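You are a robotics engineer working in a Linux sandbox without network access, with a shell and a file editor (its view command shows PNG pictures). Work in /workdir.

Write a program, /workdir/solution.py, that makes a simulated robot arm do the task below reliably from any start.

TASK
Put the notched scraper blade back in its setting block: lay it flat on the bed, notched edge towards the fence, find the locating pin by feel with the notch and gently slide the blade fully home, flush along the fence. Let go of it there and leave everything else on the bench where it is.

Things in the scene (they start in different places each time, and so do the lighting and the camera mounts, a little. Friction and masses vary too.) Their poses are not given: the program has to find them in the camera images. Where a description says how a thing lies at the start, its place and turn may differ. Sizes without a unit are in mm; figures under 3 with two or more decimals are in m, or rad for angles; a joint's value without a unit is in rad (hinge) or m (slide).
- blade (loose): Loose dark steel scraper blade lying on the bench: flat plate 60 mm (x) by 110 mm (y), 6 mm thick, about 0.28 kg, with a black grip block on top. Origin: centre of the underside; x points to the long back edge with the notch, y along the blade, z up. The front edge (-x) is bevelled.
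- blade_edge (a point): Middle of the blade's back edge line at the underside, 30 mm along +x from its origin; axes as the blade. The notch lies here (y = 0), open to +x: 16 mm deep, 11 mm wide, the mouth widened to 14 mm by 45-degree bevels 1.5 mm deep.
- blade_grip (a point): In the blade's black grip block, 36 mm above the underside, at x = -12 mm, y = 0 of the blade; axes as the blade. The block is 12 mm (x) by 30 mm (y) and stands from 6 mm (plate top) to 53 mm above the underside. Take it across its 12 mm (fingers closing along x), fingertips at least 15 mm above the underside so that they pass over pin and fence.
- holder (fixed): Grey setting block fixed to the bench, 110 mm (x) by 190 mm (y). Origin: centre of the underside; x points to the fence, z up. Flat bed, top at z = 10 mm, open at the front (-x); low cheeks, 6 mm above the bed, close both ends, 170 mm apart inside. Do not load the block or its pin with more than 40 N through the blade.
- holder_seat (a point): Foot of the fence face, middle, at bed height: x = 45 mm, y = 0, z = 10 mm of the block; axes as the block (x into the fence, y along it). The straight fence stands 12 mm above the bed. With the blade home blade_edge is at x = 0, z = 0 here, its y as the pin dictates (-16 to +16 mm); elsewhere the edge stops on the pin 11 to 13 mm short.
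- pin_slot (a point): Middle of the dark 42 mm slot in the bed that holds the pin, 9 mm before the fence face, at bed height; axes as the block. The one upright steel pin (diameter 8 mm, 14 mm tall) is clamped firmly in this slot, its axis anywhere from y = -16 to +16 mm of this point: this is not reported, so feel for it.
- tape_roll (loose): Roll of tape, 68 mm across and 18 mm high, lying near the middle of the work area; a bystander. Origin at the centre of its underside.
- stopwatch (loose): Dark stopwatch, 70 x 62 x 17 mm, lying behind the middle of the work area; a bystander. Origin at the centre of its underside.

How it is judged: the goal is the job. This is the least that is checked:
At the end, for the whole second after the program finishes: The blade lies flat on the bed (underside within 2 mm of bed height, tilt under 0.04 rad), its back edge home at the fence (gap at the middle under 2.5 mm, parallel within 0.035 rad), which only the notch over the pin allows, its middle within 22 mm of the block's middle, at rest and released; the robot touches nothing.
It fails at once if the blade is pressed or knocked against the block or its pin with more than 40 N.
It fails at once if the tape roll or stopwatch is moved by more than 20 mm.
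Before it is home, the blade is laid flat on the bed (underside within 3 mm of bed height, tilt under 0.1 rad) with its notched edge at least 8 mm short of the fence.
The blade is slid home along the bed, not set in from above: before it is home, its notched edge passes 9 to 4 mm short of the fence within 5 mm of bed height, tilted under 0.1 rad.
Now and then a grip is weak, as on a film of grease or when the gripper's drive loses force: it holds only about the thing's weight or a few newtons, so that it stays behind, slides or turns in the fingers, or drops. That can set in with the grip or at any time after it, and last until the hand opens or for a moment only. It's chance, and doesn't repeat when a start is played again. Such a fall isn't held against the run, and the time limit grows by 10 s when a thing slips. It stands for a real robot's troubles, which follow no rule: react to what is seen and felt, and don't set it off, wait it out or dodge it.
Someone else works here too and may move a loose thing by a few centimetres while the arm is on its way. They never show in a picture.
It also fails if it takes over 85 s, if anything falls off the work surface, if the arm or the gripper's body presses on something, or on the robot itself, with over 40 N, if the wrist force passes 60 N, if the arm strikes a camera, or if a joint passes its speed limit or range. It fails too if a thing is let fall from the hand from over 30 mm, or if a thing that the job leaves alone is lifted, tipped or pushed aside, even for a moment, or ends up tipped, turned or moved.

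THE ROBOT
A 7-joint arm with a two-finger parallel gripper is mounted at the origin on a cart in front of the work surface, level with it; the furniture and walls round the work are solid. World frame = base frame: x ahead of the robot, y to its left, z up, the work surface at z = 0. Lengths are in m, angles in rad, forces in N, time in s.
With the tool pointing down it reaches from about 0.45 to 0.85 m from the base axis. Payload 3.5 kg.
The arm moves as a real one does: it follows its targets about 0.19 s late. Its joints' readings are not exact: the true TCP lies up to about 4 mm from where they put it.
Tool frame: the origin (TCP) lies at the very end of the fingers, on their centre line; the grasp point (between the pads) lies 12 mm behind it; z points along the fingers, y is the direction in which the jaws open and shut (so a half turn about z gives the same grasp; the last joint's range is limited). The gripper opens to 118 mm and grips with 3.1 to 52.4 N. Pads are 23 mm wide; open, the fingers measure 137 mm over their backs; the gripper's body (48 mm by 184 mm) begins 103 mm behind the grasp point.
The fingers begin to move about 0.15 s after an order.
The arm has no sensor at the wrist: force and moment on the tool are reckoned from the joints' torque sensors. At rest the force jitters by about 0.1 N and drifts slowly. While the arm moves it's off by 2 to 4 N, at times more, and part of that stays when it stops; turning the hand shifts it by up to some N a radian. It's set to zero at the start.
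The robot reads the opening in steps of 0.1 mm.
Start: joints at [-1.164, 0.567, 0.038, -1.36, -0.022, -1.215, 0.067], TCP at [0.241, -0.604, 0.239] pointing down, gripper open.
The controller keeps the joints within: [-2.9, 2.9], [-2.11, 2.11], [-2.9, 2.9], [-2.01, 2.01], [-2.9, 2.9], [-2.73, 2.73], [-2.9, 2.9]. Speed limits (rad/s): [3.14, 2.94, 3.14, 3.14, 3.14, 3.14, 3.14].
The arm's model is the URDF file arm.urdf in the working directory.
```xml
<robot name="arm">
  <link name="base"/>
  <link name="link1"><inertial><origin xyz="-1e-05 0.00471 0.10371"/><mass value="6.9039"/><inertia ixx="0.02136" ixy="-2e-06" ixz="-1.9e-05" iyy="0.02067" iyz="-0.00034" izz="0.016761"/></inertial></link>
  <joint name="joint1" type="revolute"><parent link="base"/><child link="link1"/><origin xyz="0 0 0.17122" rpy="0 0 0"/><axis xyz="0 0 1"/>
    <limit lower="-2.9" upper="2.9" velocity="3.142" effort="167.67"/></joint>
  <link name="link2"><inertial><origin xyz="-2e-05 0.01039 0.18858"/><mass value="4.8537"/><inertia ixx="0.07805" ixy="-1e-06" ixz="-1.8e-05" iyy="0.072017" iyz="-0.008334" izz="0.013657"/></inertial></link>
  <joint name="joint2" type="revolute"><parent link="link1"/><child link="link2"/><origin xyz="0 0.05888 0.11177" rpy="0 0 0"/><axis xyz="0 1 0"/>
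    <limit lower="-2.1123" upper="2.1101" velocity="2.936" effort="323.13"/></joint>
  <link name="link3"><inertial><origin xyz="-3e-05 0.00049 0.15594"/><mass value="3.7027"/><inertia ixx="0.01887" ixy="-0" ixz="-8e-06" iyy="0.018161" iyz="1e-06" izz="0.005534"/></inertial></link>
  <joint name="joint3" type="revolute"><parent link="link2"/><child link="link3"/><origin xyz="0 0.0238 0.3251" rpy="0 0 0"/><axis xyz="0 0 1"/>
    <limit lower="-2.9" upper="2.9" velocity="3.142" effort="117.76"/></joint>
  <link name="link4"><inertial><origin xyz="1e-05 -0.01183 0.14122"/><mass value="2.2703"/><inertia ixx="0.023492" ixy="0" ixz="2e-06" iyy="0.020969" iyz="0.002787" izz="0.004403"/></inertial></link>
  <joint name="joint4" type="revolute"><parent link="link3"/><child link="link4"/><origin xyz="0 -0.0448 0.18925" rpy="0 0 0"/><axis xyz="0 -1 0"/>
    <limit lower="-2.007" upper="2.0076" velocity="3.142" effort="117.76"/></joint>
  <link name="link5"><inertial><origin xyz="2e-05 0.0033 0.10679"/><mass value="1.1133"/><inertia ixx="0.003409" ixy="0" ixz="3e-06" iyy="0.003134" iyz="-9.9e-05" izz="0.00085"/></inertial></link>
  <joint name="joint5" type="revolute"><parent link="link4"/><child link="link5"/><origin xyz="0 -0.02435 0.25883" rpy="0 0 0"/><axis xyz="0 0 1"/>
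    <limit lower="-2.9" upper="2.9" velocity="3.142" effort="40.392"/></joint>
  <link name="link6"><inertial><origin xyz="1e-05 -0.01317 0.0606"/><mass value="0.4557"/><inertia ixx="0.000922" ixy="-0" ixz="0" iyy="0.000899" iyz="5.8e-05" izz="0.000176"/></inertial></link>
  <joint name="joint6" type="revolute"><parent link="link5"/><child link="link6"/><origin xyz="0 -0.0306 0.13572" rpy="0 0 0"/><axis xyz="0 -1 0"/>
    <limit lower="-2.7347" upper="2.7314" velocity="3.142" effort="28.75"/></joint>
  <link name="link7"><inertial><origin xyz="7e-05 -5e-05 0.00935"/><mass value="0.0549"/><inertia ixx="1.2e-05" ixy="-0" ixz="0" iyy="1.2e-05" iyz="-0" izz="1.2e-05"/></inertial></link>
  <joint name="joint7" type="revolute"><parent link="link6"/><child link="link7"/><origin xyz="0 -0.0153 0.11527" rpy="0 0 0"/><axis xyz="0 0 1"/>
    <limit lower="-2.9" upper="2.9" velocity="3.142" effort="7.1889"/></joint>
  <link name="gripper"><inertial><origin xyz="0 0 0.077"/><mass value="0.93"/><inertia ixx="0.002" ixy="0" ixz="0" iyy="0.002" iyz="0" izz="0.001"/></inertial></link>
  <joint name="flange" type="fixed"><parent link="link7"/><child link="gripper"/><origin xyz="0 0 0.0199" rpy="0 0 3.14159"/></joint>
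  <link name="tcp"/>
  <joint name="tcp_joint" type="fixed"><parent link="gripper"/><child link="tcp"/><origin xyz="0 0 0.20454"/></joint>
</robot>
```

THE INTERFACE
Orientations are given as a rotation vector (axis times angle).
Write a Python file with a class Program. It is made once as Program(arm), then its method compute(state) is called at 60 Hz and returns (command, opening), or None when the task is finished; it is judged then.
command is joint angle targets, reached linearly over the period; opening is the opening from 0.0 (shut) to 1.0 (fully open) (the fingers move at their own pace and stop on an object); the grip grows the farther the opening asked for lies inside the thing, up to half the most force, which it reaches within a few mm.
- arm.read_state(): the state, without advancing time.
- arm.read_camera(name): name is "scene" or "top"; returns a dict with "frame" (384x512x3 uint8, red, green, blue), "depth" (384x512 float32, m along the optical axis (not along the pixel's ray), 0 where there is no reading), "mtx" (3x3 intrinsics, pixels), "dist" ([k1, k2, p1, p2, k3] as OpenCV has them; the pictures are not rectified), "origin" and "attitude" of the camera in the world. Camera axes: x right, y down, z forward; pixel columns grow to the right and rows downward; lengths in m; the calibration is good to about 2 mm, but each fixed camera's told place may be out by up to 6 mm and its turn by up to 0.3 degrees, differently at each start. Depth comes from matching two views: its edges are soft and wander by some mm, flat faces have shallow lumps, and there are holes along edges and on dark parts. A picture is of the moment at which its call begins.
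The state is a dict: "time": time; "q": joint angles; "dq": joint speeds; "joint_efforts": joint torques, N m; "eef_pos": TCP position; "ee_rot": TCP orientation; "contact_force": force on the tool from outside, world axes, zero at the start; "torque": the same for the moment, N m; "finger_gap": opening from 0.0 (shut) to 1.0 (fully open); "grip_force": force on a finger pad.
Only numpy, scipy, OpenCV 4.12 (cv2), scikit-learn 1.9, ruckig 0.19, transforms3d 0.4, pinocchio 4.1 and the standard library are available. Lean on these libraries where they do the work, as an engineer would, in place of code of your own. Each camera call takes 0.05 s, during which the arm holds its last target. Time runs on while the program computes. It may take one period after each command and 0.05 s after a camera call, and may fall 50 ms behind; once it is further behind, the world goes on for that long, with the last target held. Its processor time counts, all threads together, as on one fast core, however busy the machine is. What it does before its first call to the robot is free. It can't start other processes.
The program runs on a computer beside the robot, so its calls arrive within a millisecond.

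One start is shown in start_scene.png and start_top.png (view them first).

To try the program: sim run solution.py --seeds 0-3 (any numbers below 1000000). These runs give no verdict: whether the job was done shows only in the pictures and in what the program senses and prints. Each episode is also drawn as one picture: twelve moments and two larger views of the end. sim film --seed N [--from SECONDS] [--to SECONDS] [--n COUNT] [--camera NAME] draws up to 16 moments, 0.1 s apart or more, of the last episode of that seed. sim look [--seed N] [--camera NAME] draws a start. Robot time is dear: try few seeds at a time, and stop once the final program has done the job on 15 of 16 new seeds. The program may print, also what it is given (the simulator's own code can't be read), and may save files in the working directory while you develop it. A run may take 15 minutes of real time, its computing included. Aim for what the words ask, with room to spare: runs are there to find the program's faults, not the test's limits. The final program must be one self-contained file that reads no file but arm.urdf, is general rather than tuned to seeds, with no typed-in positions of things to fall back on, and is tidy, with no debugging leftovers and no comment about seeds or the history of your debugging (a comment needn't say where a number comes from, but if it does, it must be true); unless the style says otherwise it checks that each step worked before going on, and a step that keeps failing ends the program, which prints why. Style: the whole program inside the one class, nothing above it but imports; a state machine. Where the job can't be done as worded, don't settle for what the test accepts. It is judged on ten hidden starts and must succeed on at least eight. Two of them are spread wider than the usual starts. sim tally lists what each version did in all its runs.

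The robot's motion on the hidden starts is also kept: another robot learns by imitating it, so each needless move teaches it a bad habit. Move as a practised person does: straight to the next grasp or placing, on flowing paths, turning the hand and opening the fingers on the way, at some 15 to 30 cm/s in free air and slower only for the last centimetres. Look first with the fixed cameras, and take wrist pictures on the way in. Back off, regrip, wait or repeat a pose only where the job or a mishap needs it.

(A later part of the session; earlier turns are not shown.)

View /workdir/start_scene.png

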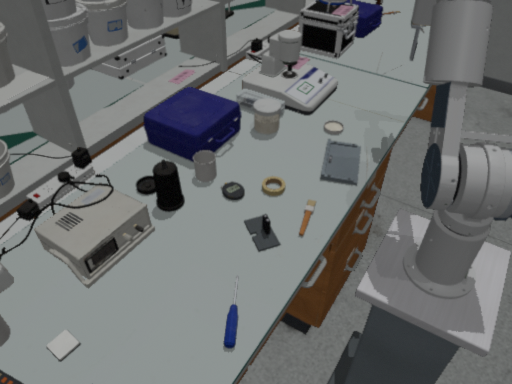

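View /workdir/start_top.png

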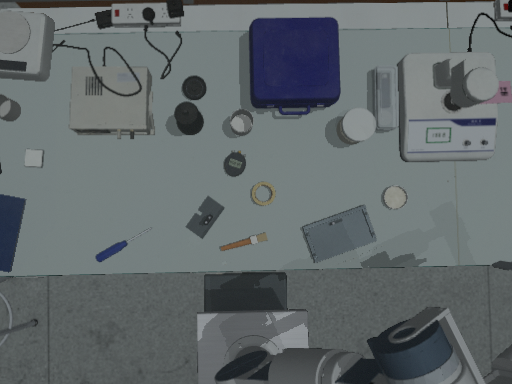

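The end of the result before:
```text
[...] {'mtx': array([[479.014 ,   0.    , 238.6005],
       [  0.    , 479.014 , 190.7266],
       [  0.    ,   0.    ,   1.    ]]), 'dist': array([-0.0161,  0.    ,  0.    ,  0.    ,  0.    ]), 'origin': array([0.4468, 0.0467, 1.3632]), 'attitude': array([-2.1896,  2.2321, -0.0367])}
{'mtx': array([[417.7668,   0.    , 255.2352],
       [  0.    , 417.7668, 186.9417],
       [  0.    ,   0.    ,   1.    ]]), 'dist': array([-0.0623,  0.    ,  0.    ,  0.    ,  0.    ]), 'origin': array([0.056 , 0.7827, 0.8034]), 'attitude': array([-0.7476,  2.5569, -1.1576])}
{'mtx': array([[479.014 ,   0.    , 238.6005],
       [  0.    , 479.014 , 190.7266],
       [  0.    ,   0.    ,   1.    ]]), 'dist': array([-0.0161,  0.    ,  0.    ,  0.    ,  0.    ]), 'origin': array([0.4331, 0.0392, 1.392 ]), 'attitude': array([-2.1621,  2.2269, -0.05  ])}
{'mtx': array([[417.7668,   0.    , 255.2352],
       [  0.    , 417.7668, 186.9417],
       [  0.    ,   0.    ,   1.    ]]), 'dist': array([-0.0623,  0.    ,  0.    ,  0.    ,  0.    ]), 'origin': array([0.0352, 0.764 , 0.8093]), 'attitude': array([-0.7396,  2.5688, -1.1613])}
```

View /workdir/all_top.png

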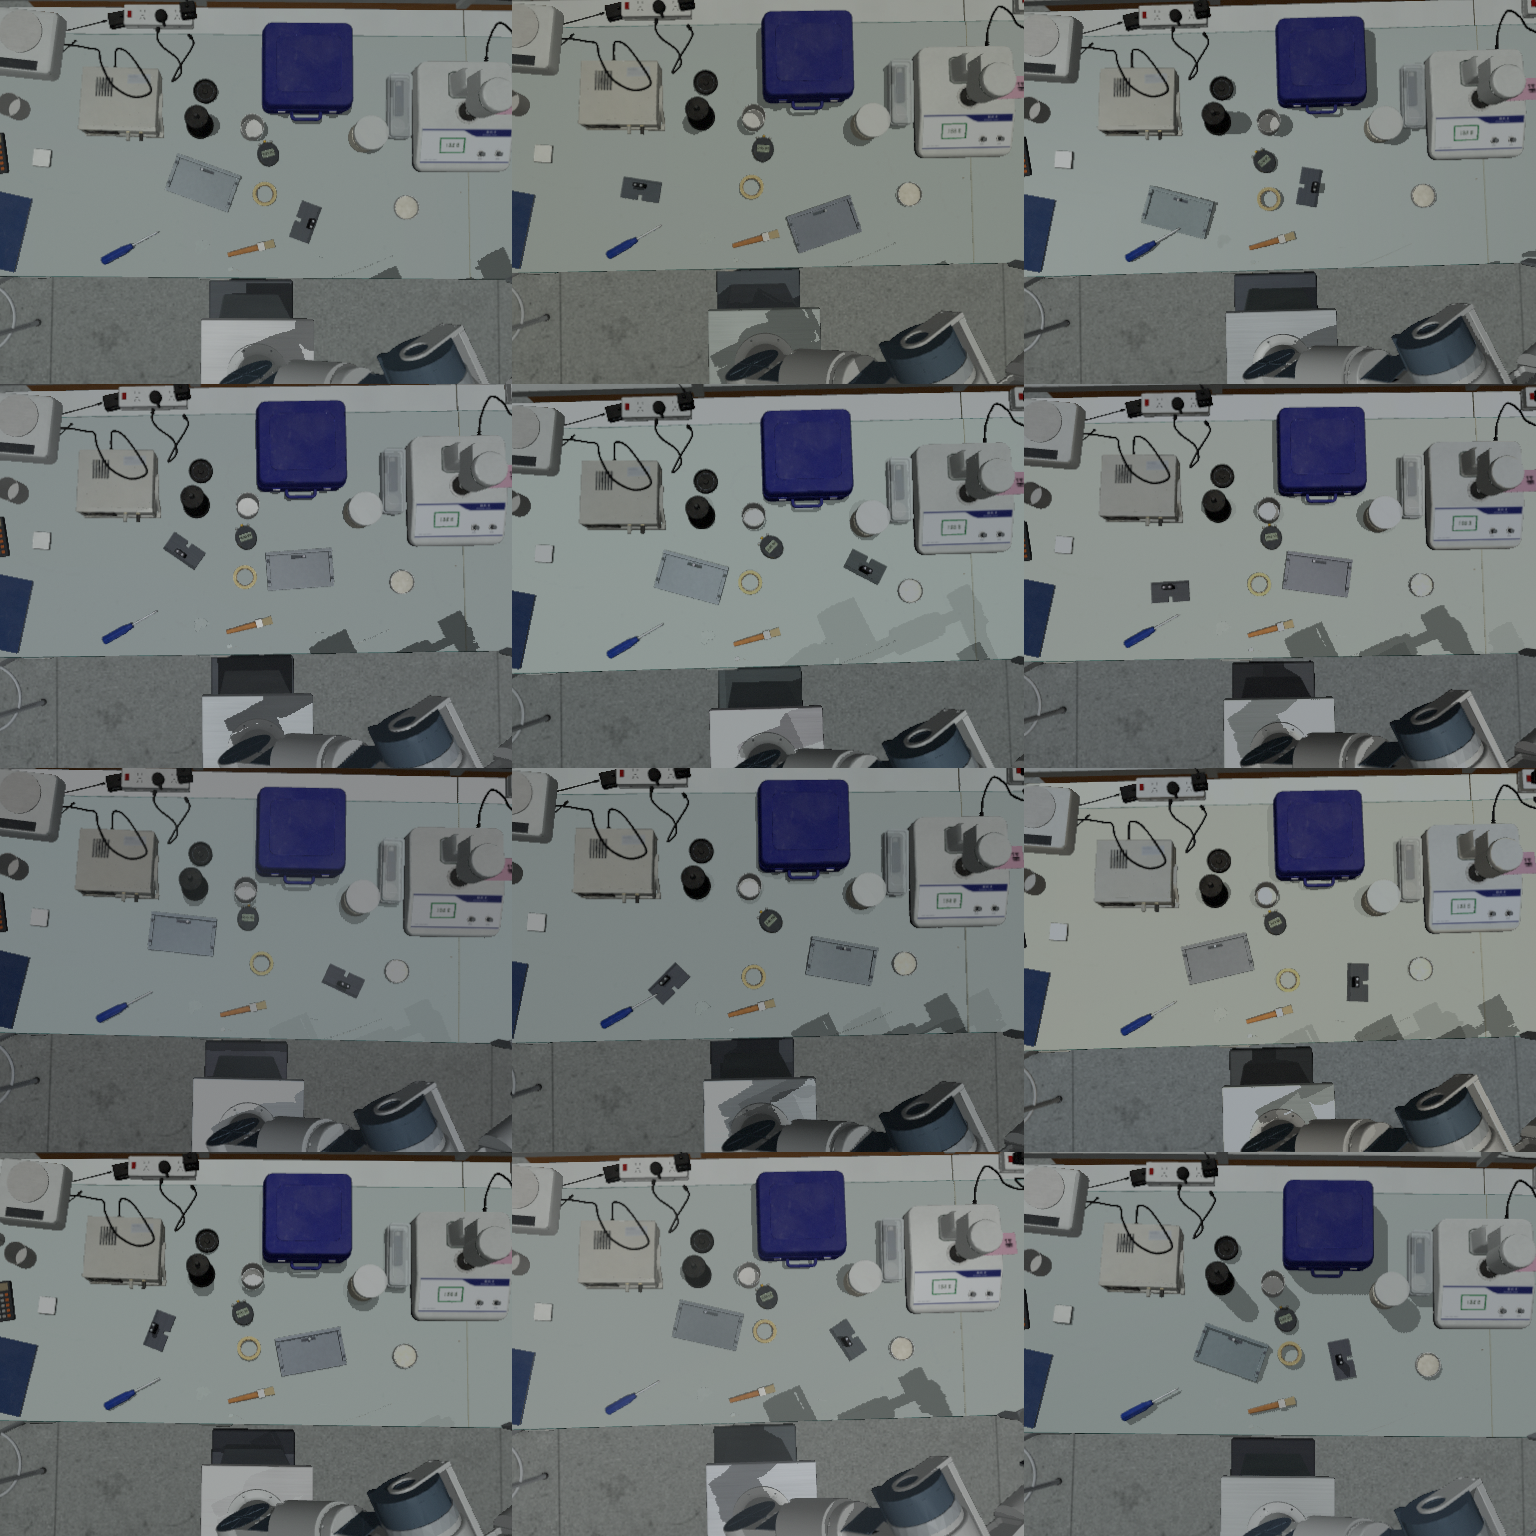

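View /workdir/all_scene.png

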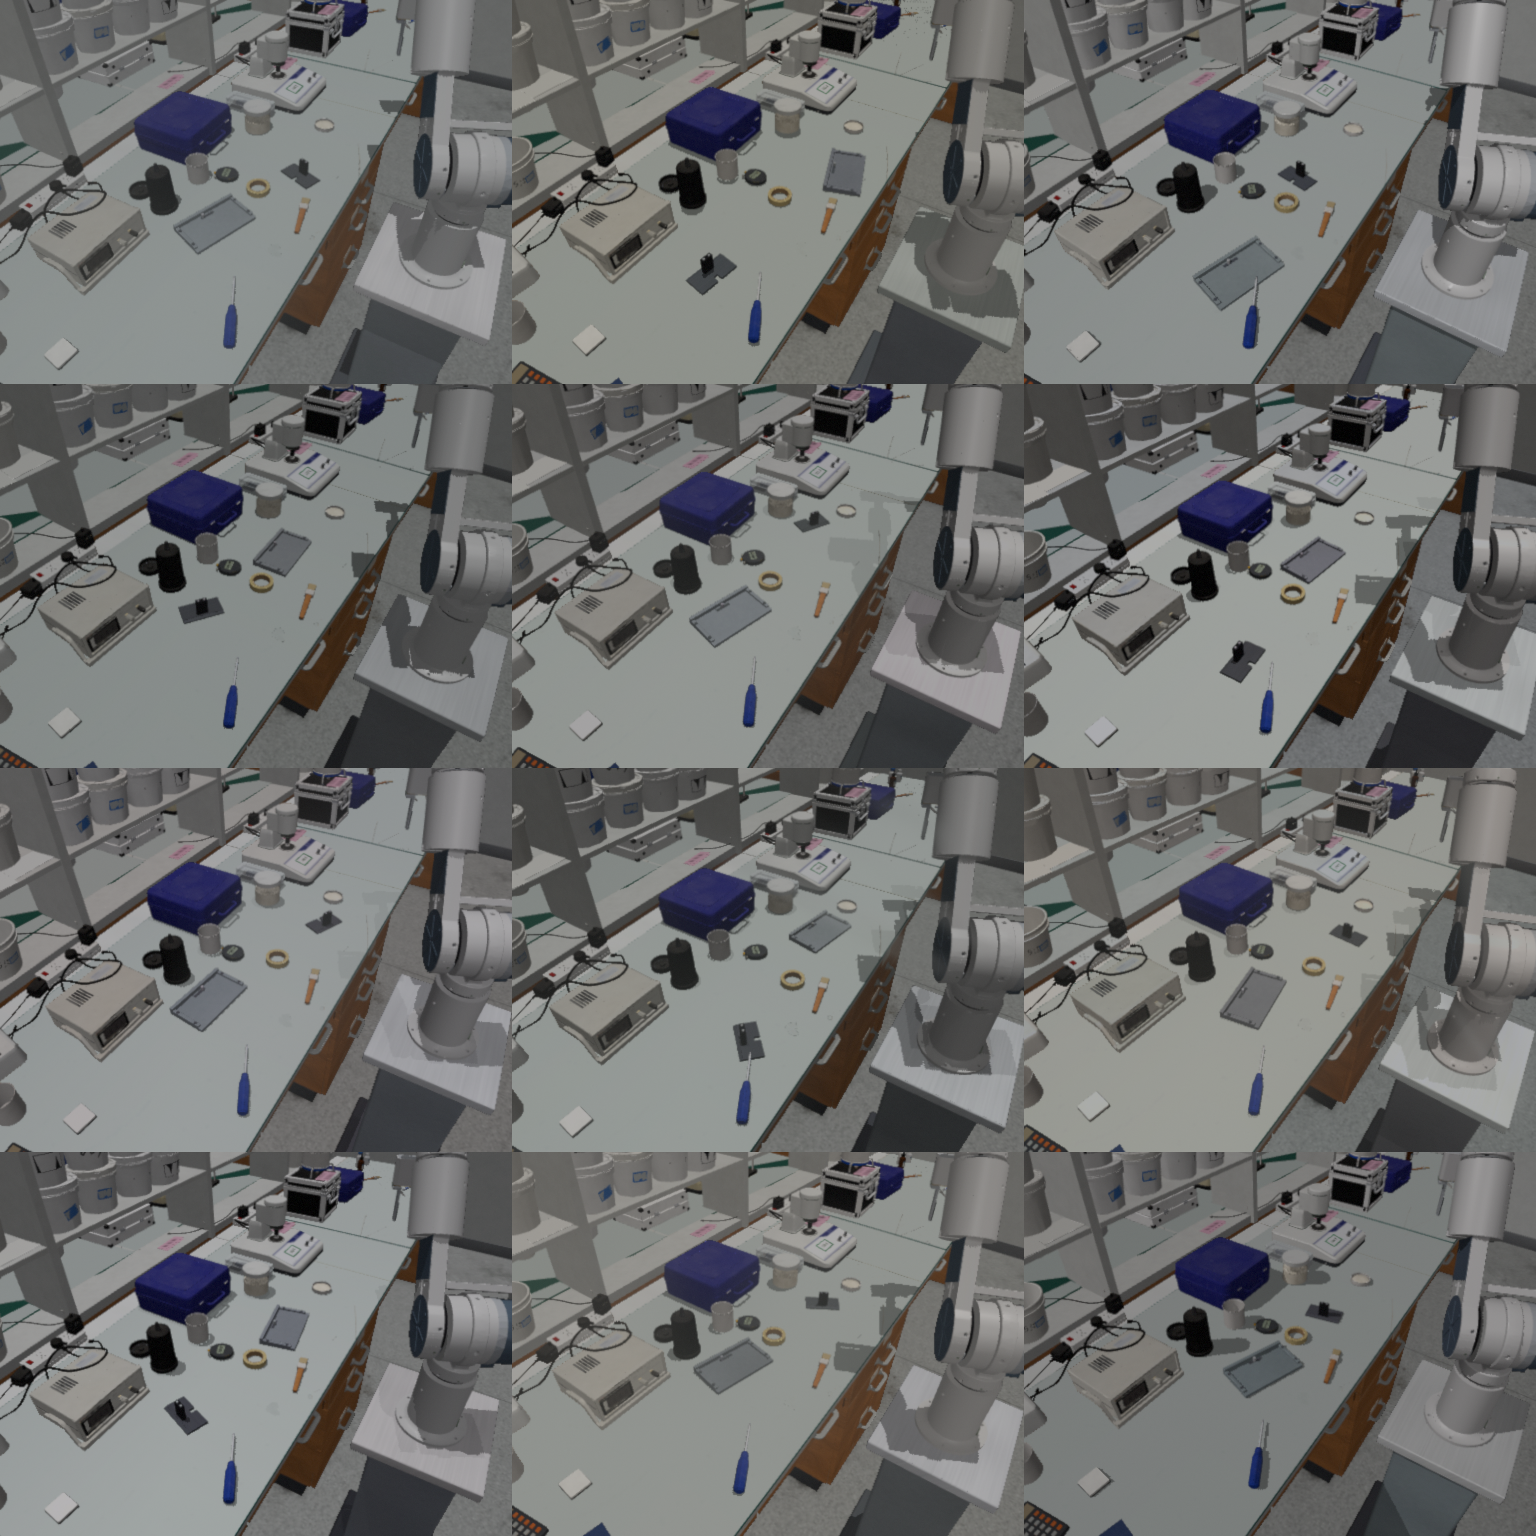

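```bash
cd /workdir; cat > v2.py <<'E'
import pickle,numpy as np,cv2
from scipy.spatial.transform import Rotation as R
D=[pickle.load(open(f'data/s{i}.pkl','rb')) for i in range(12)]
def cloud(c):
    u,v=np.meshgrid(np.arange(512.),np.arange(384.))
    n=cv2.undistortPoints(np.stack([u,v],-1).reshape(-1,1,2),c['mtx'],c['dist']).reshape(384,512,2)
    r=np.dstack([n,np.ones((384,512))])@R.from_rotvec(c['attitude']).as_matrix().T
    return c['origin']+r*c['depth'][...,None]
def crop(c,x,y,h=45):
    f=c['frame'][y-h:y+h,x-h:x+h,::-1]
    z=cloud(c)[y-h:y+h,x-h:x+h,2]
    zc=cv2.applyColorMap(np.clip((z+.015)/.06*255,0,255).astype('u1'),cv2.COLORMAP_TURBO); zc[c['depth'][y-h:y+h,x-h:x+h]==0]=0
    f=np.clip(f*1.5,0,255).astype('u1')
    return [cv2.resize(a,(400,400),interpolation=cv2.INTER_NEAREST) for a in(f,zc)]
P={0:((203,183),(305,222),(213,224),(300,173)),1:((311,224),(129,189),(332,172),(199,272)),2:((155,212),(285,187),(214,272),(273,175)),11:((209,201),(318,208),(236,216),(300,158))}
cv2.imwrite('a.png',np.vstack([np.hstack(crop(D[i]['top'][0],*p[0])+crop(D[i]['top'][0],*p[1],28)) for i,p in P.items()]))
cv2.imwrite('b.png',np.vstack([np.hstack(crop(D[i]['scene'][0],*p[2],50)+crop(D[i]['scene'][0],*p[3],30)) for i,p in P.items()]))
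for d in D:
  for n in ('top','scene'):
    c=d[n][0];p=cloud(c); m=(c['depth']>0)&(abs(p[...,2])<.02)&(p[...,0]>.35)&(p[...,0]<.8)&(abs(p[...,1])<.5)
    p=p[m];A=np.c_[p[:,0]-.55,p[:,1],np.ones(len(p))];k=np.ones(len(p),bool)
    for _ in range(5):
        w=np.linalg.lstsq(A[k],p[k,2],rcond=None)[0];e=p[:,2]-A@w;k=abs(e)<2.5*e[k].std()
    print(n,np.round(w*1000,1),round(e[k].std()*1000,2),'frame noise',(d[n][0]['frame']*1.-d[n][1]['frame']).std().round(2),np.median(abs(d[n][0]['depth']-d[n][1]['depth'])[m]))
E
python v2.py
```

View /workdir/a.png

View /workdir/b.png

```text
top [ 2.2  1.4 -0.1] 4.27 frame noise 1.05 0.0032154322
scene [ 1.3  3.5 -1.9] 3.39 frame noise 0.82 0.0026583076
top [-4.1  2.8 -5. ] 4.34 frame noise 1.08 0.003222108
scene [ 4.   2.9 -4.8] 3.2 frame noise 0.92 0.002822876
top [-1.3  2.4  2. ] 4.72 frame noise 1.09 0.0033607483
scene [ 2.2  6.2 -9.9] 4.18 frame noise 0.91 0.0027198195
top [-0.8 -3.8  2.6] 4.54 frame noise 1.07 0.0032423139
scene [ 5.6 -5.   3.7] 3.24 frame noise 0.96 0.002829194
top [-2.2 -0.2 -6.5] 4.41 frame noise 1.1 0.0032399893
scene [ 5.8 -1.3  5.5] 3.43 frame noise 0.88 0.0027070045
top [ 3.4 -0.3 -2.8] 4.5 frame noise 1.15 0.0033621788
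scene [ 3.8 -4.1 -2.6] 3.31 frame noise 0.98 0.0027620196
top [ 2. -2. -1.] 4.68 frame noise 1.12 0.0033072233
scene [ 5.  -1.2  4.2] 3.37 frame noise 0.86 0.002825737
top [ 3.8 -0.7 -2.4] 4.26 frame noise 1.17 0.003187418
scene [ 1.8 -0.8 -3.1] 3.04 frame noise 0.87 0.0027286708
top [-3.4  1.6  2.5] 4.26 frame noise 1.11 0.0031915903
scene [ 6.7 -3.5  4. ] 3.43 frame noise 0.82 0.0028678775
top [ 1.4 -1.3  2.8] 4.43 frame noise 1.1 0.003196478
scene [ 4.3  1.9 -3. ] 3.22 frame noise 0.92 0.0028055608
top [ 0.5  4.4 -2.1] 4.46 frame noise 0.99 0.0032963753
scene [7.9 1.1 3.7] 3.6 frame noise 0.81 0.002795577
top [-2.5 -0.9  7.5] 4.46 frame noise 1.09 0.003088951
scene [ 0.6 -2.9 -0.7] 3.33 frame noise 0.95 0.0029176772
```

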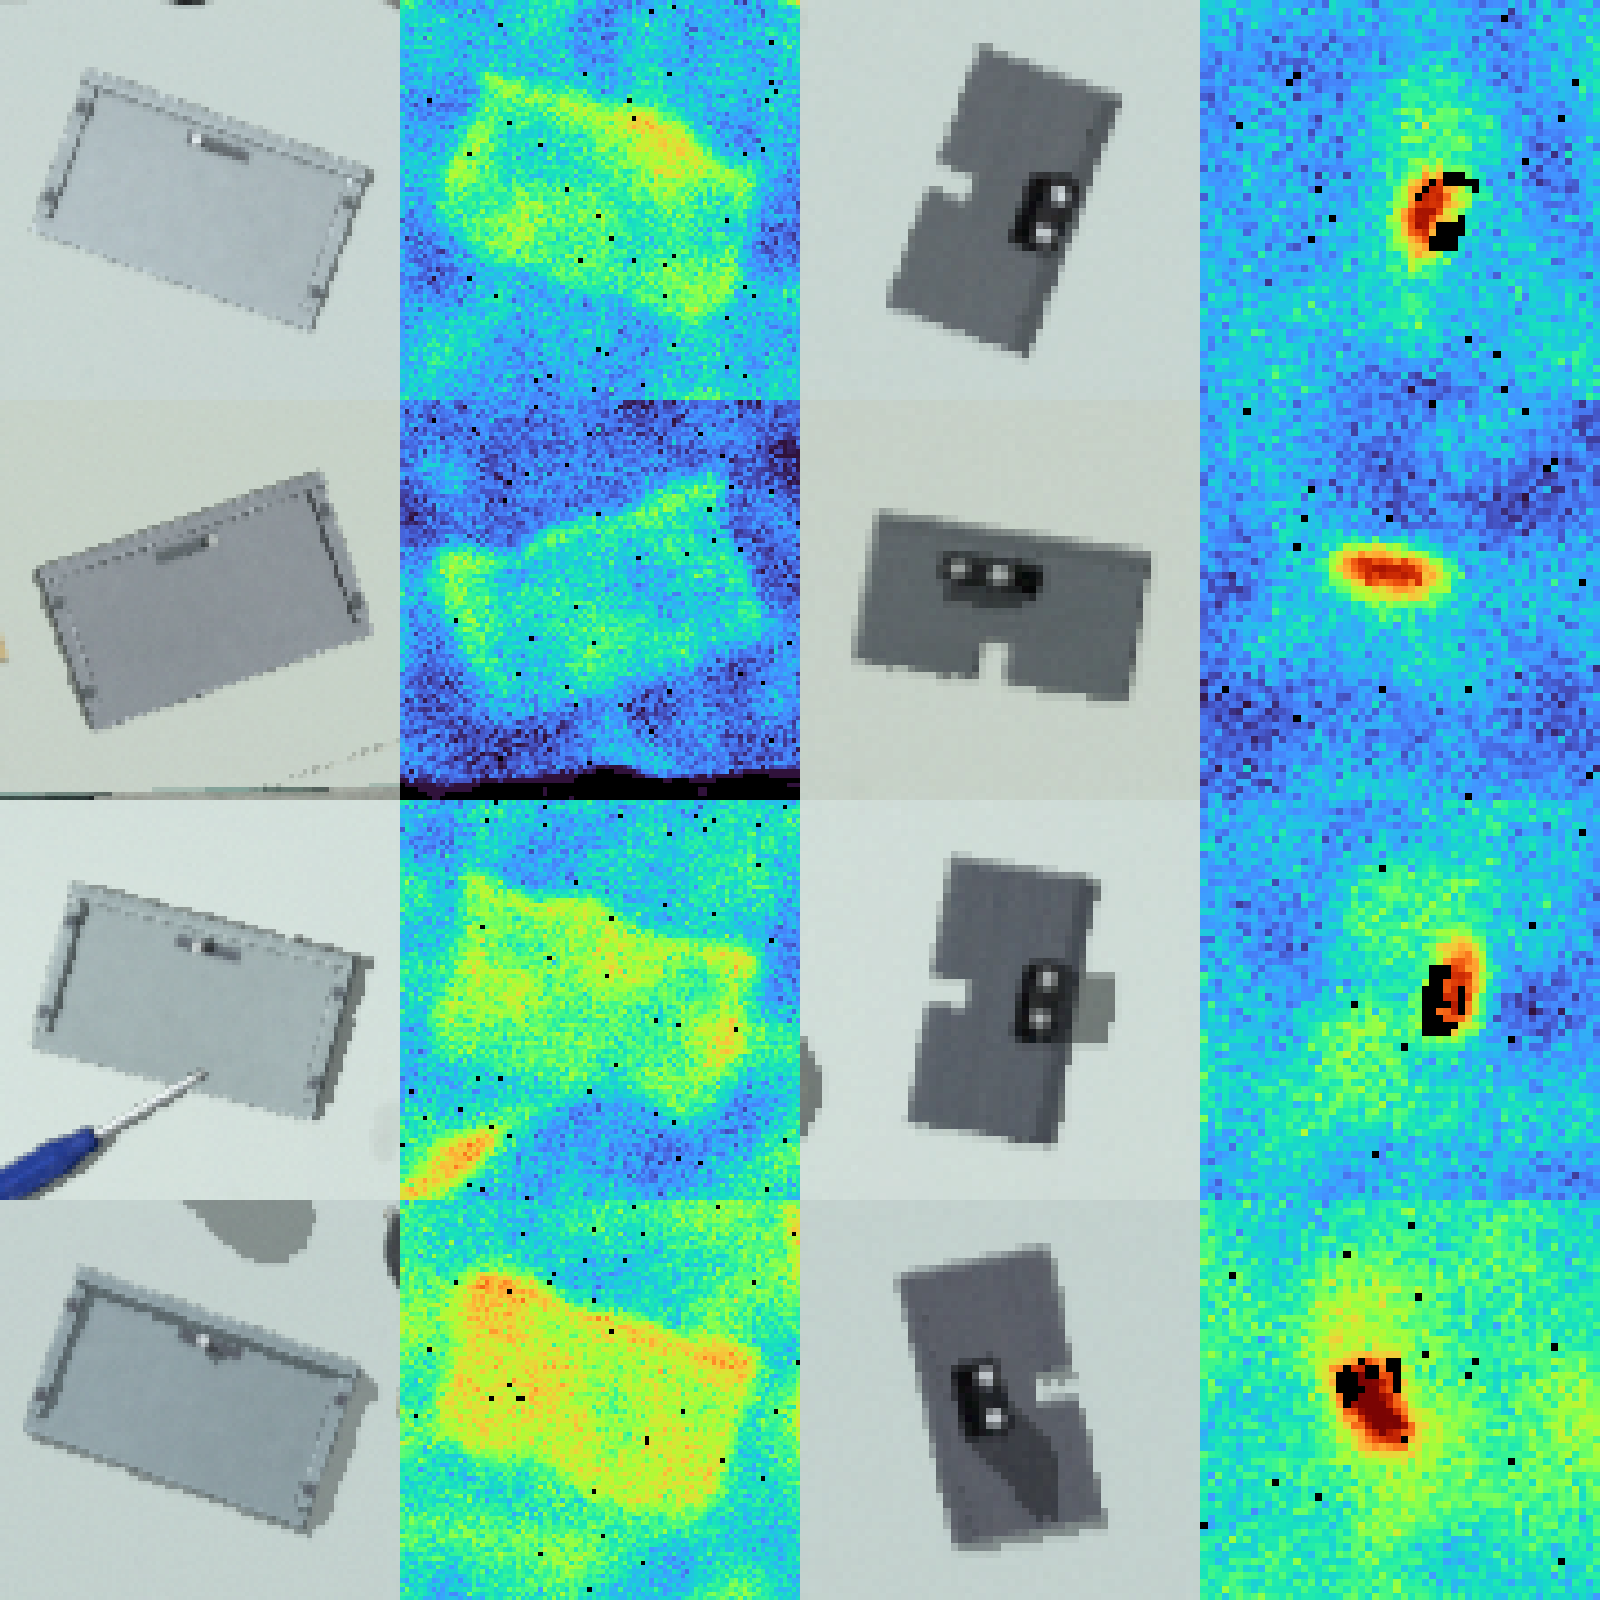

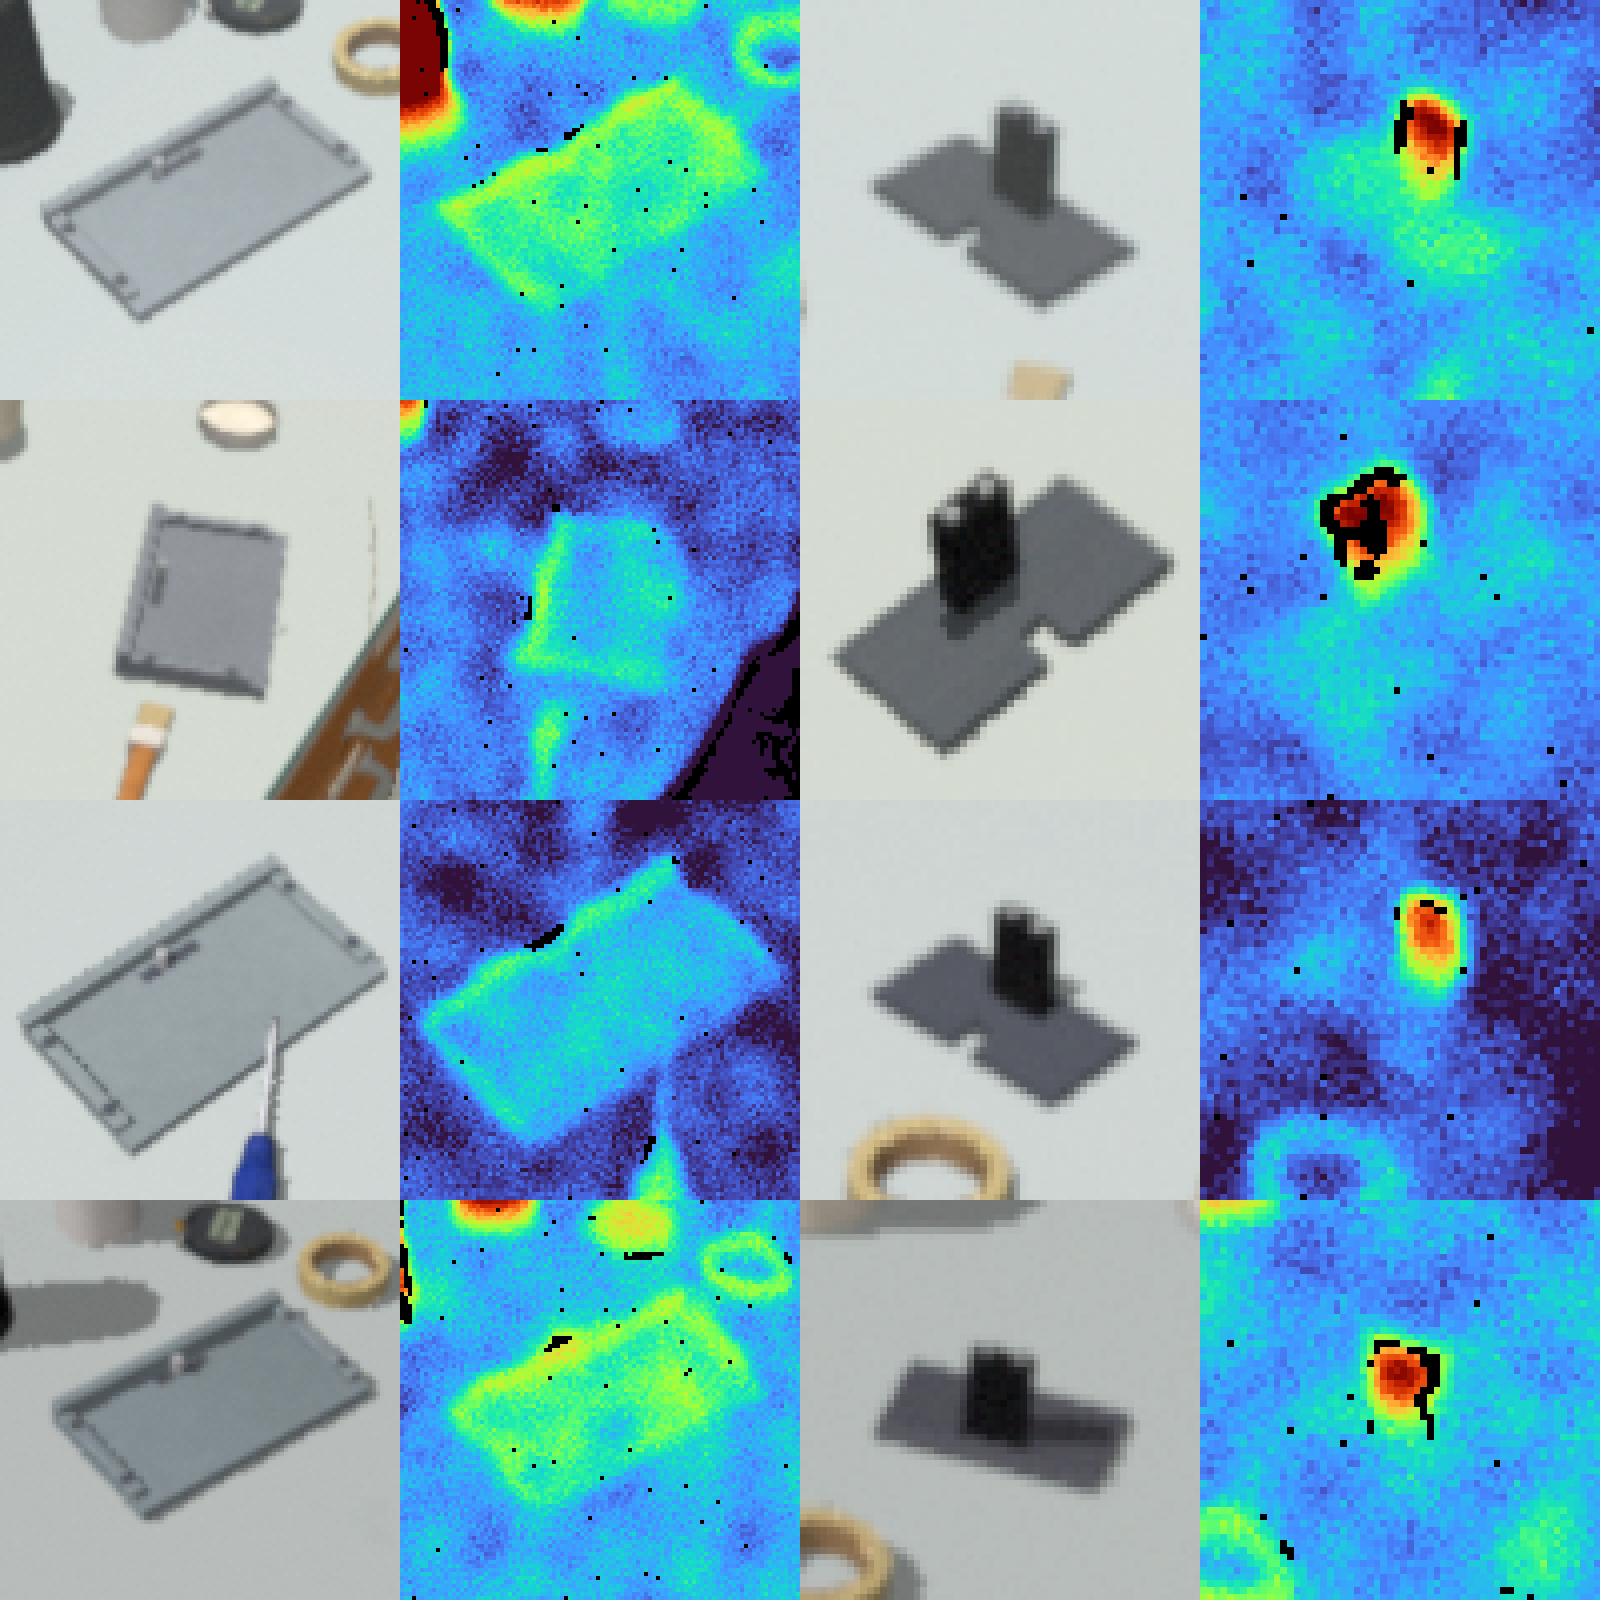

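```bash
cd /workdir; cat > vis.py <<'E'
from types import SimpleNamespace

import cv2
import numpy as np
from scipy.spatial.transform import Rotation


class Vision:
    BED_Z = 0.010
    FENCE_X = 0.045
    PIN_X = 0.036
    PIN_TOP = 0.024
    PIN_RANGE = 0.016
    def __init__(self):
        cv2.setNumThreads(1)
        self.blade_shape = self._blade_shape()
        self.block_shape = self._block_shape()
        self.camera_fix = {"top": np.eye(4), "scene": np.eye(4)}
#<<
    # ------------------------------------------------------------------ geometry

    @staticmethod
    def _pose(position, rotvec):
        pose = np.eye(4)
        pose[:3, :3] = cv2.Rodrigues(np.asarray(rotvec, float))[0]
        pose[:3, 3] = position
        return pose

    @staticmethod
    def _apply(pose, points):
        return np.asarray(points) @ pose[:3, :3].T + pose[:3, 3]

    @staticmethod
    def _yaw(pose):
        return np.arctan2(pose[1, 0], pose[0, 0])

    @staticmethod
    def _wrap(angle):
        return (angle + np.pi) % (2 * np.pi) - np.pi

    def _nudged(self, pose, step):
        """The pose shifted by step[:3] and turned about its own origin by step[3:]."""
        result = self._pose(pose[:3, 3] + step[:3], step[3:])
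        result[:3, :3] = result[:3, :3] @ pose[:3, :3]
        return result

    @staticmethod
    def _shape(edges, boxes, dark, level):
        """Sample edges, given in mm as (end, end, normal of one face, normal of the other)."""
        rows = []
        for start, end, first, second in edges:
            start, end = np.array(start, float), np.array(end, float)
            length = np.linalg.norm(end - start)
            for s in np.linspace(3, length - 3, max(2, int(length / 4))):
                along = (end - start) / length
                rows.append([(start + s * along) / 1000, along, first, second])
        points, along, first, second = np.array(rows).transpose(1, 0, 2)
        return SimpleNamespace(points=points, along=along, first=first, second=second,
                               boxes=np.array(boxes) / 1000, dark=dark, level=level)

    @staticmethod
    def _rim(corners, z, facing=1):
        """Edges at height z between a level face and the walls along an anticlockwise path."""
        edges = []
        for (x0, y0), (x1, y1) in zip(corners, corners[1:]):
            wall = np.array([y1 - y0, x0 - x1, 0]) / np.hypot(x1 - x0, y1 - y0)
            edges.append(((x0, y0, z), (x1, y1, z), (0, 0, facing), wall))
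        return edges

    def _blade_shape(self):
        plate = [(-30, -55), (30, -55), (30, -5.5), (14, -5.5), (14, 5.5), (30, 5.5),
                 (30, 55), (-30, 55)]
        bevel = [(-30, 55), (-30, -55)]
        grip = [(-18, -15), (-6, -15), (-6, 15), (-18, 15), (-18, -15)]
        edges = (self._rim(plate, 6) + self._rim(plate, 0, -1) + self._rim(bevel, 2)
                 + self._rim(bevel, 0, -1) + self._rim(grip, 53))
        edges += [((x, y, 10), (x, y, 53), (np.sign(x + 12), 0, 0), (0, np.sign(y), 0))
                  for x, y in grip[:4]]
        boxes = [((-24, -55, 0), (14, 55, 6)), ((14, -55, 0), (30, -5.5, 6)),
                 ((14, 5.5, 0), (30, 55, 6)), ((-18, -15, 6), (-6, 15, 53))]
        return self._shape(edges, boxes, dark=True, level=0.003)

    def _block_shape(self):
        base = [(-55, -95), (55, -95), (55, 95), (-55, 95), (-55, -95)]
        fence = [(45, -95), (55, -95), (55, 95), (45, 95), (45, -95)]
        slot = [(32, -21), (40, -21), (40, 21), (32, 21), (32, -21)]
        edges = (self._rim(base, 0, -1) + self._rim([(-55, 85), (-55, -85)], 10)
                 + self._rim(fence, 22)
                 + self._rim([(-40, 85), (45, 85), (45, -85), (-40, -85)], 10, -1))
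        for low, high in ((-95, -85), (85, 95)):
            edges += self._rim([(-40, low), (45, low)], 16)
            edges += self._rim([(45, high), (-40, high)], 16)
        boxes = [((-55, -95, 0), (55, 95, 10)), ((45, -95, 10), (55, 95, 22)),
                 ((-45, -95, 10), (45, -85, 16)), ((-45, 85, 10), (45, 95, 16))]
        return self._shape(edges, boxes, dark=False, level=0.012)

    # ------------------------------------------------------------------ vision

    def _view(self, name, shot):
        pose = self.camera_fix[name] @ self._pose(shot["origin"], shot["attitude"])
        return SimpleNamespace(name=name, pose=pose, mtx=shot["mtx"], dist=shot["dist"],
                               image=np.log(shot["frame"].astype(np.float32) + 8),
                               depth=shot["depth"], hand=None)

    @staticmethod
    def _project(view, points):
        """Pixels of world points; spares the Jacobians that cv2.projectPoints would work out."""
        local = (points - view.pose[:3, 3]) @ view.pose[:3, :3]
        x, y = local[..., 0] / local[..., 2], local[..., 1] / local[..., 2]
        k1, k2, p1, p2, k3 = view.dist
        r2 = x * x + y * y
        radial = 1 + r2 * (k1 + r2 * (k2 + r2 * k3))
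        bent = np.stack([x * radial + 2 * p1 * x * y + p2 * (r2 + 2 * x * x),
                         y * radial + 2 * p2 * x * y + p1 * (r2 + 2 * y * y)], -1)
        return bent @ view.mtx[:2, :2].T + view.mtx[:2, 2]

    @staticmethod
    def _sample(image, pixels, mode=cv2.INTER_LINEAR):
        return cv2.remap(image, pixels.astype(np.float32), None, mode,
                         borderMode=cv2.BORDER_REPLICATE)

    def _brightness(self, view, points):
        return self._sample(view.image, self._project(view, points)).mean(-1)

    def _heights(self, view, points):
        """Height of the surface seen along the rays through a grid of points; NaN in holes."""
        depth = self._sample(view.depth, self._project(view, points), cv2.INTER_NEAREST)
        rays = points - view.pose[:3, 3]
        heights = view.pose[2, 3] + rays[..., 2] * depth / (rays @ view.pose[:3, 2])
        return np.where(depth > 0, heights, np.nan)

    @staticmethod
    def _grid(xs, ys, z):
        x, y = np.meshgrid(xs, ys)
        return np.dstack([x, y, np.full_like(x, z)])

    def _patch(self, pose, xs, ys, z):
        """A grid of world points over a level rectangle, given in mm in a thing's frame."""
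        return self._apply(pose, self._grid(np.linspace(*xs, 7), np.linspace(*ys, 15), z) / 1000)

    @staticmethod
    def _blocked(points, eye, boxes):
        """Which points have one of the axis-aligned boxes between them and the eye."""
        rays = eye - points
        rays /= np.linalg.norm(rays, axis=1, keepdims=True)
        low = (boxes[:, None, 0] - points) / (rays + 1e-12)
        high = (boxes[:, None, 1] - points) / (rays + 1e-12)
        enter, leave = np.minimum(low, high).max(-1), np.maximum(low, high).min(-1)
        return (leave > np.maximum(enter, 0) + 0.0005).any(0)

    def _visible_edges(self, view, shape, pose, occlusion=True):
        """Edge points in sight: place, direction, way out of the part, sign of the contrast."""
        eye = self._apply(np.linalg.inv(pose), view.pose[:3, 3])
        first = ((eye - shape.points) * shape.first).sum(1) > 0
        second = ((eye - shape.points) * shape.second).sum(1) > 0
        if shape.dark:
            keep, sign = first != second, np.ones(len(first))
        else:
            keep, sign = first | second, second * np.where(first, -1.0, 1.0)
        keep[keep] = ~self._blocked(shape.points[keep], eye, shape.boxes)
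        points = self._apply(pose, shape.points)
        if occlusion:
            keep &= ~(self._heights(view, points[None])[0] > points[:, 2] + 0.04)
            if view.hand is not None:
                to_hand = np.linalg.inv(view.hand)
                keep &= ~self._blocked(self._apply(to_hand, points),
                                       self._apply(to_hand, view.pose[:3, 3]), view.hand_boxes)
        outward = np.where(first[:, None], shape.second, shape.first)
        turn = pose[:3, :3].T
        return points[keep], shape.along[keep] @ turn, outward[keep] @ turn, sign[keep]

    def _match_edges(self, view, shape, pose, reach):
        """Look across each model edge for the picture's edge, up to reach pixels away.

        Returns the points, the pixels each would move per metre of motion, the offsets found
        in pixels, and weights from 0 to 1.
        """
        points, along, outward, sign = self._visible_edges(view, shape, pose)
        if not len(points):
            return points, points, sign, sign
        pixels = self._project(view, points)
        jacobian = (self._project(view, points[:, None] + 1e-4 * np.eye(3))
                    - pixels[:, None]) / 1e-4
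        normal = np.einsum("ni,nij->nj", along, jacobian)[:, ::-1] * [1, -1]
        normal /= np.linalg.norm(normal, axis=1, keepdims=True) + 1e-9
        normal *= np.sign(np.einsum("ni,nij,nj->n", outward, jacobian, normal))[:, None]
        steps = np.arange(-reach - 0.5, reach + 0.51, 0.125)
        profile = self._sample(view.image, pixels[:, None] + steps[:, None] * normal[:, None])
        change, steps = profile[:, 8:] - profile[:, :-8], steps[4:-4]
        grey = np.full(3, 1 / 3, np.float32)
        contrast = np.where(sign[:, None] == 0, np.abs(change) @ grey,
                            sign[:, None] * (change @ grey)).clip(0)
        best = (contrast * np.exp(-(steps / reach) ** 2)).argmax(1)
        near = contrast ** 2 * (np.abs(steps - steps[best, None]) <= 0.75)
        offsets = near @ steps / (near.sum(1) + 1e-9)
        strength = contrast[np.arange(len(best)), best] / (0.25 if shape.dark else 0.08)
        weights = strength.clip(0, 1) ** 2 / (1 + (offsets / (0.4 * reach)) ** 4)
        return points, np.einsum("nij,nj->ni", jacobian, normal), offsets, weights

    def _fit(self, views, shape, pose, free=(0, 1, 5), reaches=(4, 3, 2, 2, 2)):
        """Pull a pose onto the pictures' edges; also returns the share of edges that match."""
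        free = list(free)
        for reach in reaches:
            matches = [self._match_edges(view, shape, pose, reach) for view in views]
            points, gain, offsets, weights = map(np.concatenate, zip(*matches))
            if len(points) < 20:
                return pose, 0.0
            rows = np.hstack([gain, np.cross(points - pose[:3, 3], gain)])[:, free]
            damping = np.diag(np.repeat([1e4, 30.0], 3)[free])
            step = np.zeros(6)
            step[free] = np.linalg.solve(rows.T * weights @ rows + damping,
                                         rows.T * weights @ offsets)
            pose = self._nudged(pose, step)
        return pose, weights.mean()

    def _candidates(self, view, shape, centre, half_size, yaws, count):
        """Level poses round centre whose outline best matches the picture, best first."""
        cell = 0.003
        radius = int(np.linalg.norm(shape.points[:, :2], axis=1).max() / cell) + 3
        xs, ys = (c + cell * np.arange(-int(h / cell) - radius, int(h / cell) + radius + 1)
                  for c, h in zip(centre, half_size))
        grey = self._brightness(view, self._grid(xs, ys, centre[2] + shape.level))
        slope = (cv2.Sobel(grey, cv2.CV_32F, 1, 0) + 1j * cv2.Sobel(grey, cv2.CV_32F, 0, 1)) / 4
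        power = 1 if shape.dark else 2  # squaring a direction drops the sign of the contrast
        slope = (slope / (np.abs(slope) + (0.2 if shape.dark else 0.03))) ** power
        field = cv2.GaussianBlur(np.dstack([slope.real, slope.imag]), (0, 0), 0.8)
        outline = shape.points[:, 2] == 0
        places = shape.points[outline] @ [1, 1j, 0] / cell
        normals = shape.second[outline] @ [1, 1j, 0]
        scores = []
        for yaw in yaws:
            turn = np.exp(1j * yaw)
            place, normal = np.round(places * turn), (normals * turn) ** power
            template = np.zeros((2 * radius + 1, 2 * radius + 1, 2), np.float32)
            template[place.imag.astype(int) + radius, place.real.astype(int) + radius] = (
                np.c_[normal.real, normal.imag])
            scores.append(cv2.matchTemplate(field, template, cv2.TM_CCORR))
        scores = np.array(scores)
        best, poses = scores.max(0), []
        for _ in range(count):
            column, row = cv2.minMaxLoc(best)[3]
            poses.append(self._pose([xs[column + radius], ys[row + radius], centre[2]],
                                    [0, 0, yaws[scores[:, row, column].argmax()]]))
            cv2.circle(best, (column, row), 6, -1e3, -1)
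        return poses

    def _on_bench(self, view, shape):
        """Candidate poses anywhere within the arm's reach, each both ways round."""
        poses = self._candidates(view, shape, (0.58, 0, 0), (0.27, 0.54),
                                 np.linspace(0, np.pi, 32, endpoint=False), 3)
        return [pose @ self._pose([0, 0, 0], [0, 0, turn])
                for pose in poses for turn in (0, np.pi)]

    def _find_block(self, top, scene):
        """The block's pose, told by its outline, its raised bed and its dark slot, or None."""
        found = []
        for pose in self._on_bench(top, self.block_shape):
            bed = np.nanmedian(self._heights(top, self._patch(pose, (-40, 40), (-70, 70), 10)))
            if not abs(bed - self.BED_Z) < 0.02:
                continue
            pose, match = self._fit([top], self.block_shape, pose, reaches=(3, 2, 2))
            slot, plain = (self._brightness(top, self._patch(pose, xs, (-20, 20), 10)).mean()
                           for xs in ((34, 38), (-38, -34)))
            found.append((match + np.clip(2 * (plain - slot), -0.3, 0.3), pose))
        self.dbg=[round(f[0],2) for f in found]#dbg
        score, pose = max(found, key=lambda item: item[0], default=(0, None))
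        return pose if score > 0.5 else None

    def _find_blade(self, top, scene):
        """The pose of the blade lying flat on the bench, or None."""
        found = []
        for pose in self._on_bench(top, self.blade_shape):
            pose, match = self._fit([top], self.blade_shape, pose, reaches=(3, 2, 2))
            if match > 0.4:
                found.append(((match + self._fit([scene], self.blade_shape, pose, reaches=(7, 5, 3, 2, 2))[1]) / 2, pose))
        self.dbg=[round(f[0],2) for f in found]#dbg
        score, pose = max(found, key=lambda item: item[0], default=(0, None))
        return pose if score > 0.55 else None

    def _bench_plane(self, view):
        """The bench as a camera sees it: slopes along x and y, and height mid work area."""
        grid = self._grid(np.linspace(0.38, 0.72, 35), np.linspace(-0.55, 0.55, 80), 0)
        heights = self._heights(view, grid).ravel()
        rows = grid.reshape(-1, 3) - [0.55, 0, -1]
        flat = np.abs(heights - np.nanmedian(heights)) < 0.01
        for _ in range(4):
            plane = np.linalg.lstsq(rows[flat], heights[flat], rcond=None)[0]
            flat = np.abs(heights - rows @ plane) < 0.006
        return plane

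    def _align_cameras(self, views):
        """Adjust both cameras, block and blade together until pictures and bench plane agree."""
        shapes, poses = (self.block_shape, self.blade_shape), [self.block, self.blade]
        told = [view.pose for view in views]
        trust = np.r_[np.tile(np.repeat([0.003, 0.0025], 3), 2), np.ones(6)] ** -2.0
        total = np.zeros(18)
        for reach in (7, 5, 4, 3, 2, 2, 2):
            hessian, pull = np.diag(trust), -trust * total
            for i, view in enumerate(views):
                eye, camera = view.pose[:3, 3], slice(6 * i, 6 * i + 6)
                for j, (shape, pose) in enumerate(zip(shapes, poses)):
                    if reach > 4 and not shape.dark and view.name == "scene":
                        continue  # the block's close-set edges mislead until the blade is matched
                    points, gain, offsets, weights = self._match_edges(
                        view, shape, pose, reach if view.name == "scene" else 2)
                    rows = np.zeros((len(points), 18))
                    rows[:, camera] = -np.hstack([gain, np.cross(points - eye, gain)])
                    rows[:, 12 + 3 * j:15 + 3 * j] = np.c_[
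                        gain[:, :2], np.cross(points - pose[:3, 3], gain)[:, 2]]
                    hessian += rows.T * weights @ rows
                    pull += rows.T * weights @ offsets
                rows = np.array([[0, 0, 0, 0, -1, 0], [0, 0, 0, 1, 0, 0],
                                 [0, 0, 1, -eye[1], eye[0] - 0.55, 0]])
                weights = np.array([0.004, 0.002, 0.004]) ** -2
                hessian[camera, camera] += rows.T * weights @ rows
                pull[camera] -= rows.T * weights @ self._bench_plane(view)
            step = np.linalg.solve(hessian, pull)
            total += step
            for i, view in enumerate(views):
                view.pose = self._nudged(view.pose, step[6 * i:6 * i + 6])
            poses = [self._nudged(pose, [x, y, 0, 0, 0, yaw])
                     for pose, (x, y, yaw) in zip(poses, step[12:].reshape(2, 3))]
        self.dbg=total#dbg
        self.block, self.blade = poses
        for view, pose in zip(views, told):
            self.camera_fix[view.name] = view.pose @ np.linalg.inv(pose)

    def _guess_pin(self, top):
        """Where along the slot to feel first: the pin's top is a bright speck in the dark."""
        ys = np.linspace(-self.PIN_RANGE, self.PIN_RANGE, 65)
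        speck = self._grid([-0.0015, 0.0, 0.0015], np.linspace(-0.003, 0.003, 5), 0).reshape(-1, 3)
        points = self._grid([self.PIN_X], ys, self.PIN_TOP) + speck
        return ys[self._brightness(top, self._apply(self.block, points)).mean(1).argmax()]
#>>
E
cat > t1.py <<'E'
import pickle,numpy as np,cv2,time,sys
from vis import Vision
np.set_printoptions(precision=1,suppress=True,linewidth=200,legacy='1.25')
def draw(V,view,frame,shape,pose,h,extra=None,S=400):
    c=np.round(V._project(view,pose[:3,3])).astype(int);k=S/(2*h)
    f=cv2.getRectSubPix(frame,(2*h,2*h),(c[0]-.5,c[1]-.5))
    f=cv2.resize(np.clip(f[...,::-1]*1.5,0,255).astype('u1'),(S,S),interpolation=cv2.INTER_CUBIC)
    p=V._visible_edges(view,shape,pose)[0]
    for q in (V._project(view,p)-c+h+.5)*k-.5: cv2.circle(f,tuple(np.round(q).astype(int)),1,(0,0,255),-1)
    if extra is not None: cv2.circle(f,tuple(np.round((V._project(view,extra)-c+h+.5)*k-.5).astype(int)),8,(0,255,0),1)
    return f
if __name__=='__main__':
  rows=[]
  for i in range(12):
    d=pickle.load(open(f'data/s{i}.pkl','rb'));V=Vision();t=time.process_time()
    top,sc=[V._view(n,d[n][0]) for n in('top','scene')]
    V.block=V._find_block(top,sc);a=V.dbg;t1=time.process_time();V.blade=V._find_blade(top,sc);b=V.dbg;t2=time.process_time()
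    V._align_cameras([top,sc]);pin=V._guess_pin(top);t3=time.process_time()
    print(i,a,b,'t %.2f %.2f %.2f'%(t1-t,t2-t1,t3-t2));print('   ',V.block[:2,3]*1e3,round(V._yaw(V.block),3),V.blade[:2,3]*1e3,round(V._yaw(V.blade),3),'pin',round(pin*1e3,1),V.dbg*1e3)
    o=[]
    for s,p in((V.block_shape,V.block),(V.blade_shape,V.blade)):
      for v in(top,sc):
        q,m=V._fit([v],s,p);e=np.linalg.inv(p)@q;o.append(np.r_[e[:2,3]*1e3,V._yaw(e)*1e3,m*100])
    print('   ',*o)
    P=V._apply(V.block,[.036,pin,.024])
    rows.append(np.hstack([draw(V,v,d[v.name][0]['frame'],V.block_shape,V.block,45,P) for v in(top,sc)]+[draw(V,v,d[v.name][0]['frame'],V.blade_shape,V.blade,30) for v in(top,sc)]))
  for k in range(3): cv2.imwrite(f'o{k}.png',np.vstack(rows[4*k:4*k+4]))
E
OMP_NUM_THREADS=1 OPENBLAS_NUM_THREADS=1 python t1.py
```

View /workdir/o0.png

```text
Traceback (most recent call last):
ValueError: not enough values to unpack (expected 2, got 0)

During handling of the above exception, another exception occurred:

Traceback (most recent call last):
  File "/workdir/t1.py", line 18, in <module>
    V._align_cameras([top,sc]);pin=V._guess_pin(top);t3=time.process_time()
    ~~~~~~~~~~~~~~~~^^^^^^^^^^
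  File "/workdir/vis.py", line 304, in _align_cameras
    points, gain, offsets, weights = self._match_edges(
                                     ~~~~~~~~~~~~~~~~~^
  File "/workdir/vis.py", line 178, in _match_edges
    points, along, outward, sign = self._visible_edges(view, shape, pose)
                                   ~~~~~~~~~~~~~~~~~~~^^^^^^^^^^^^^^^^^^^
  File "/workdir/vis.py", line 153, in _visible_edges
    eye = self._apply(np.linalg.inv(pose), view.pose[:3, 3])
                      ~~~~~~~~~~~~~^^^^^^
numpy.linalg.LinAlgError: 0-dimensional array given. Array must be at least two-dimensional
```

```text
The path /workdir/o0.png does not exist. Please provide a valid path.
```

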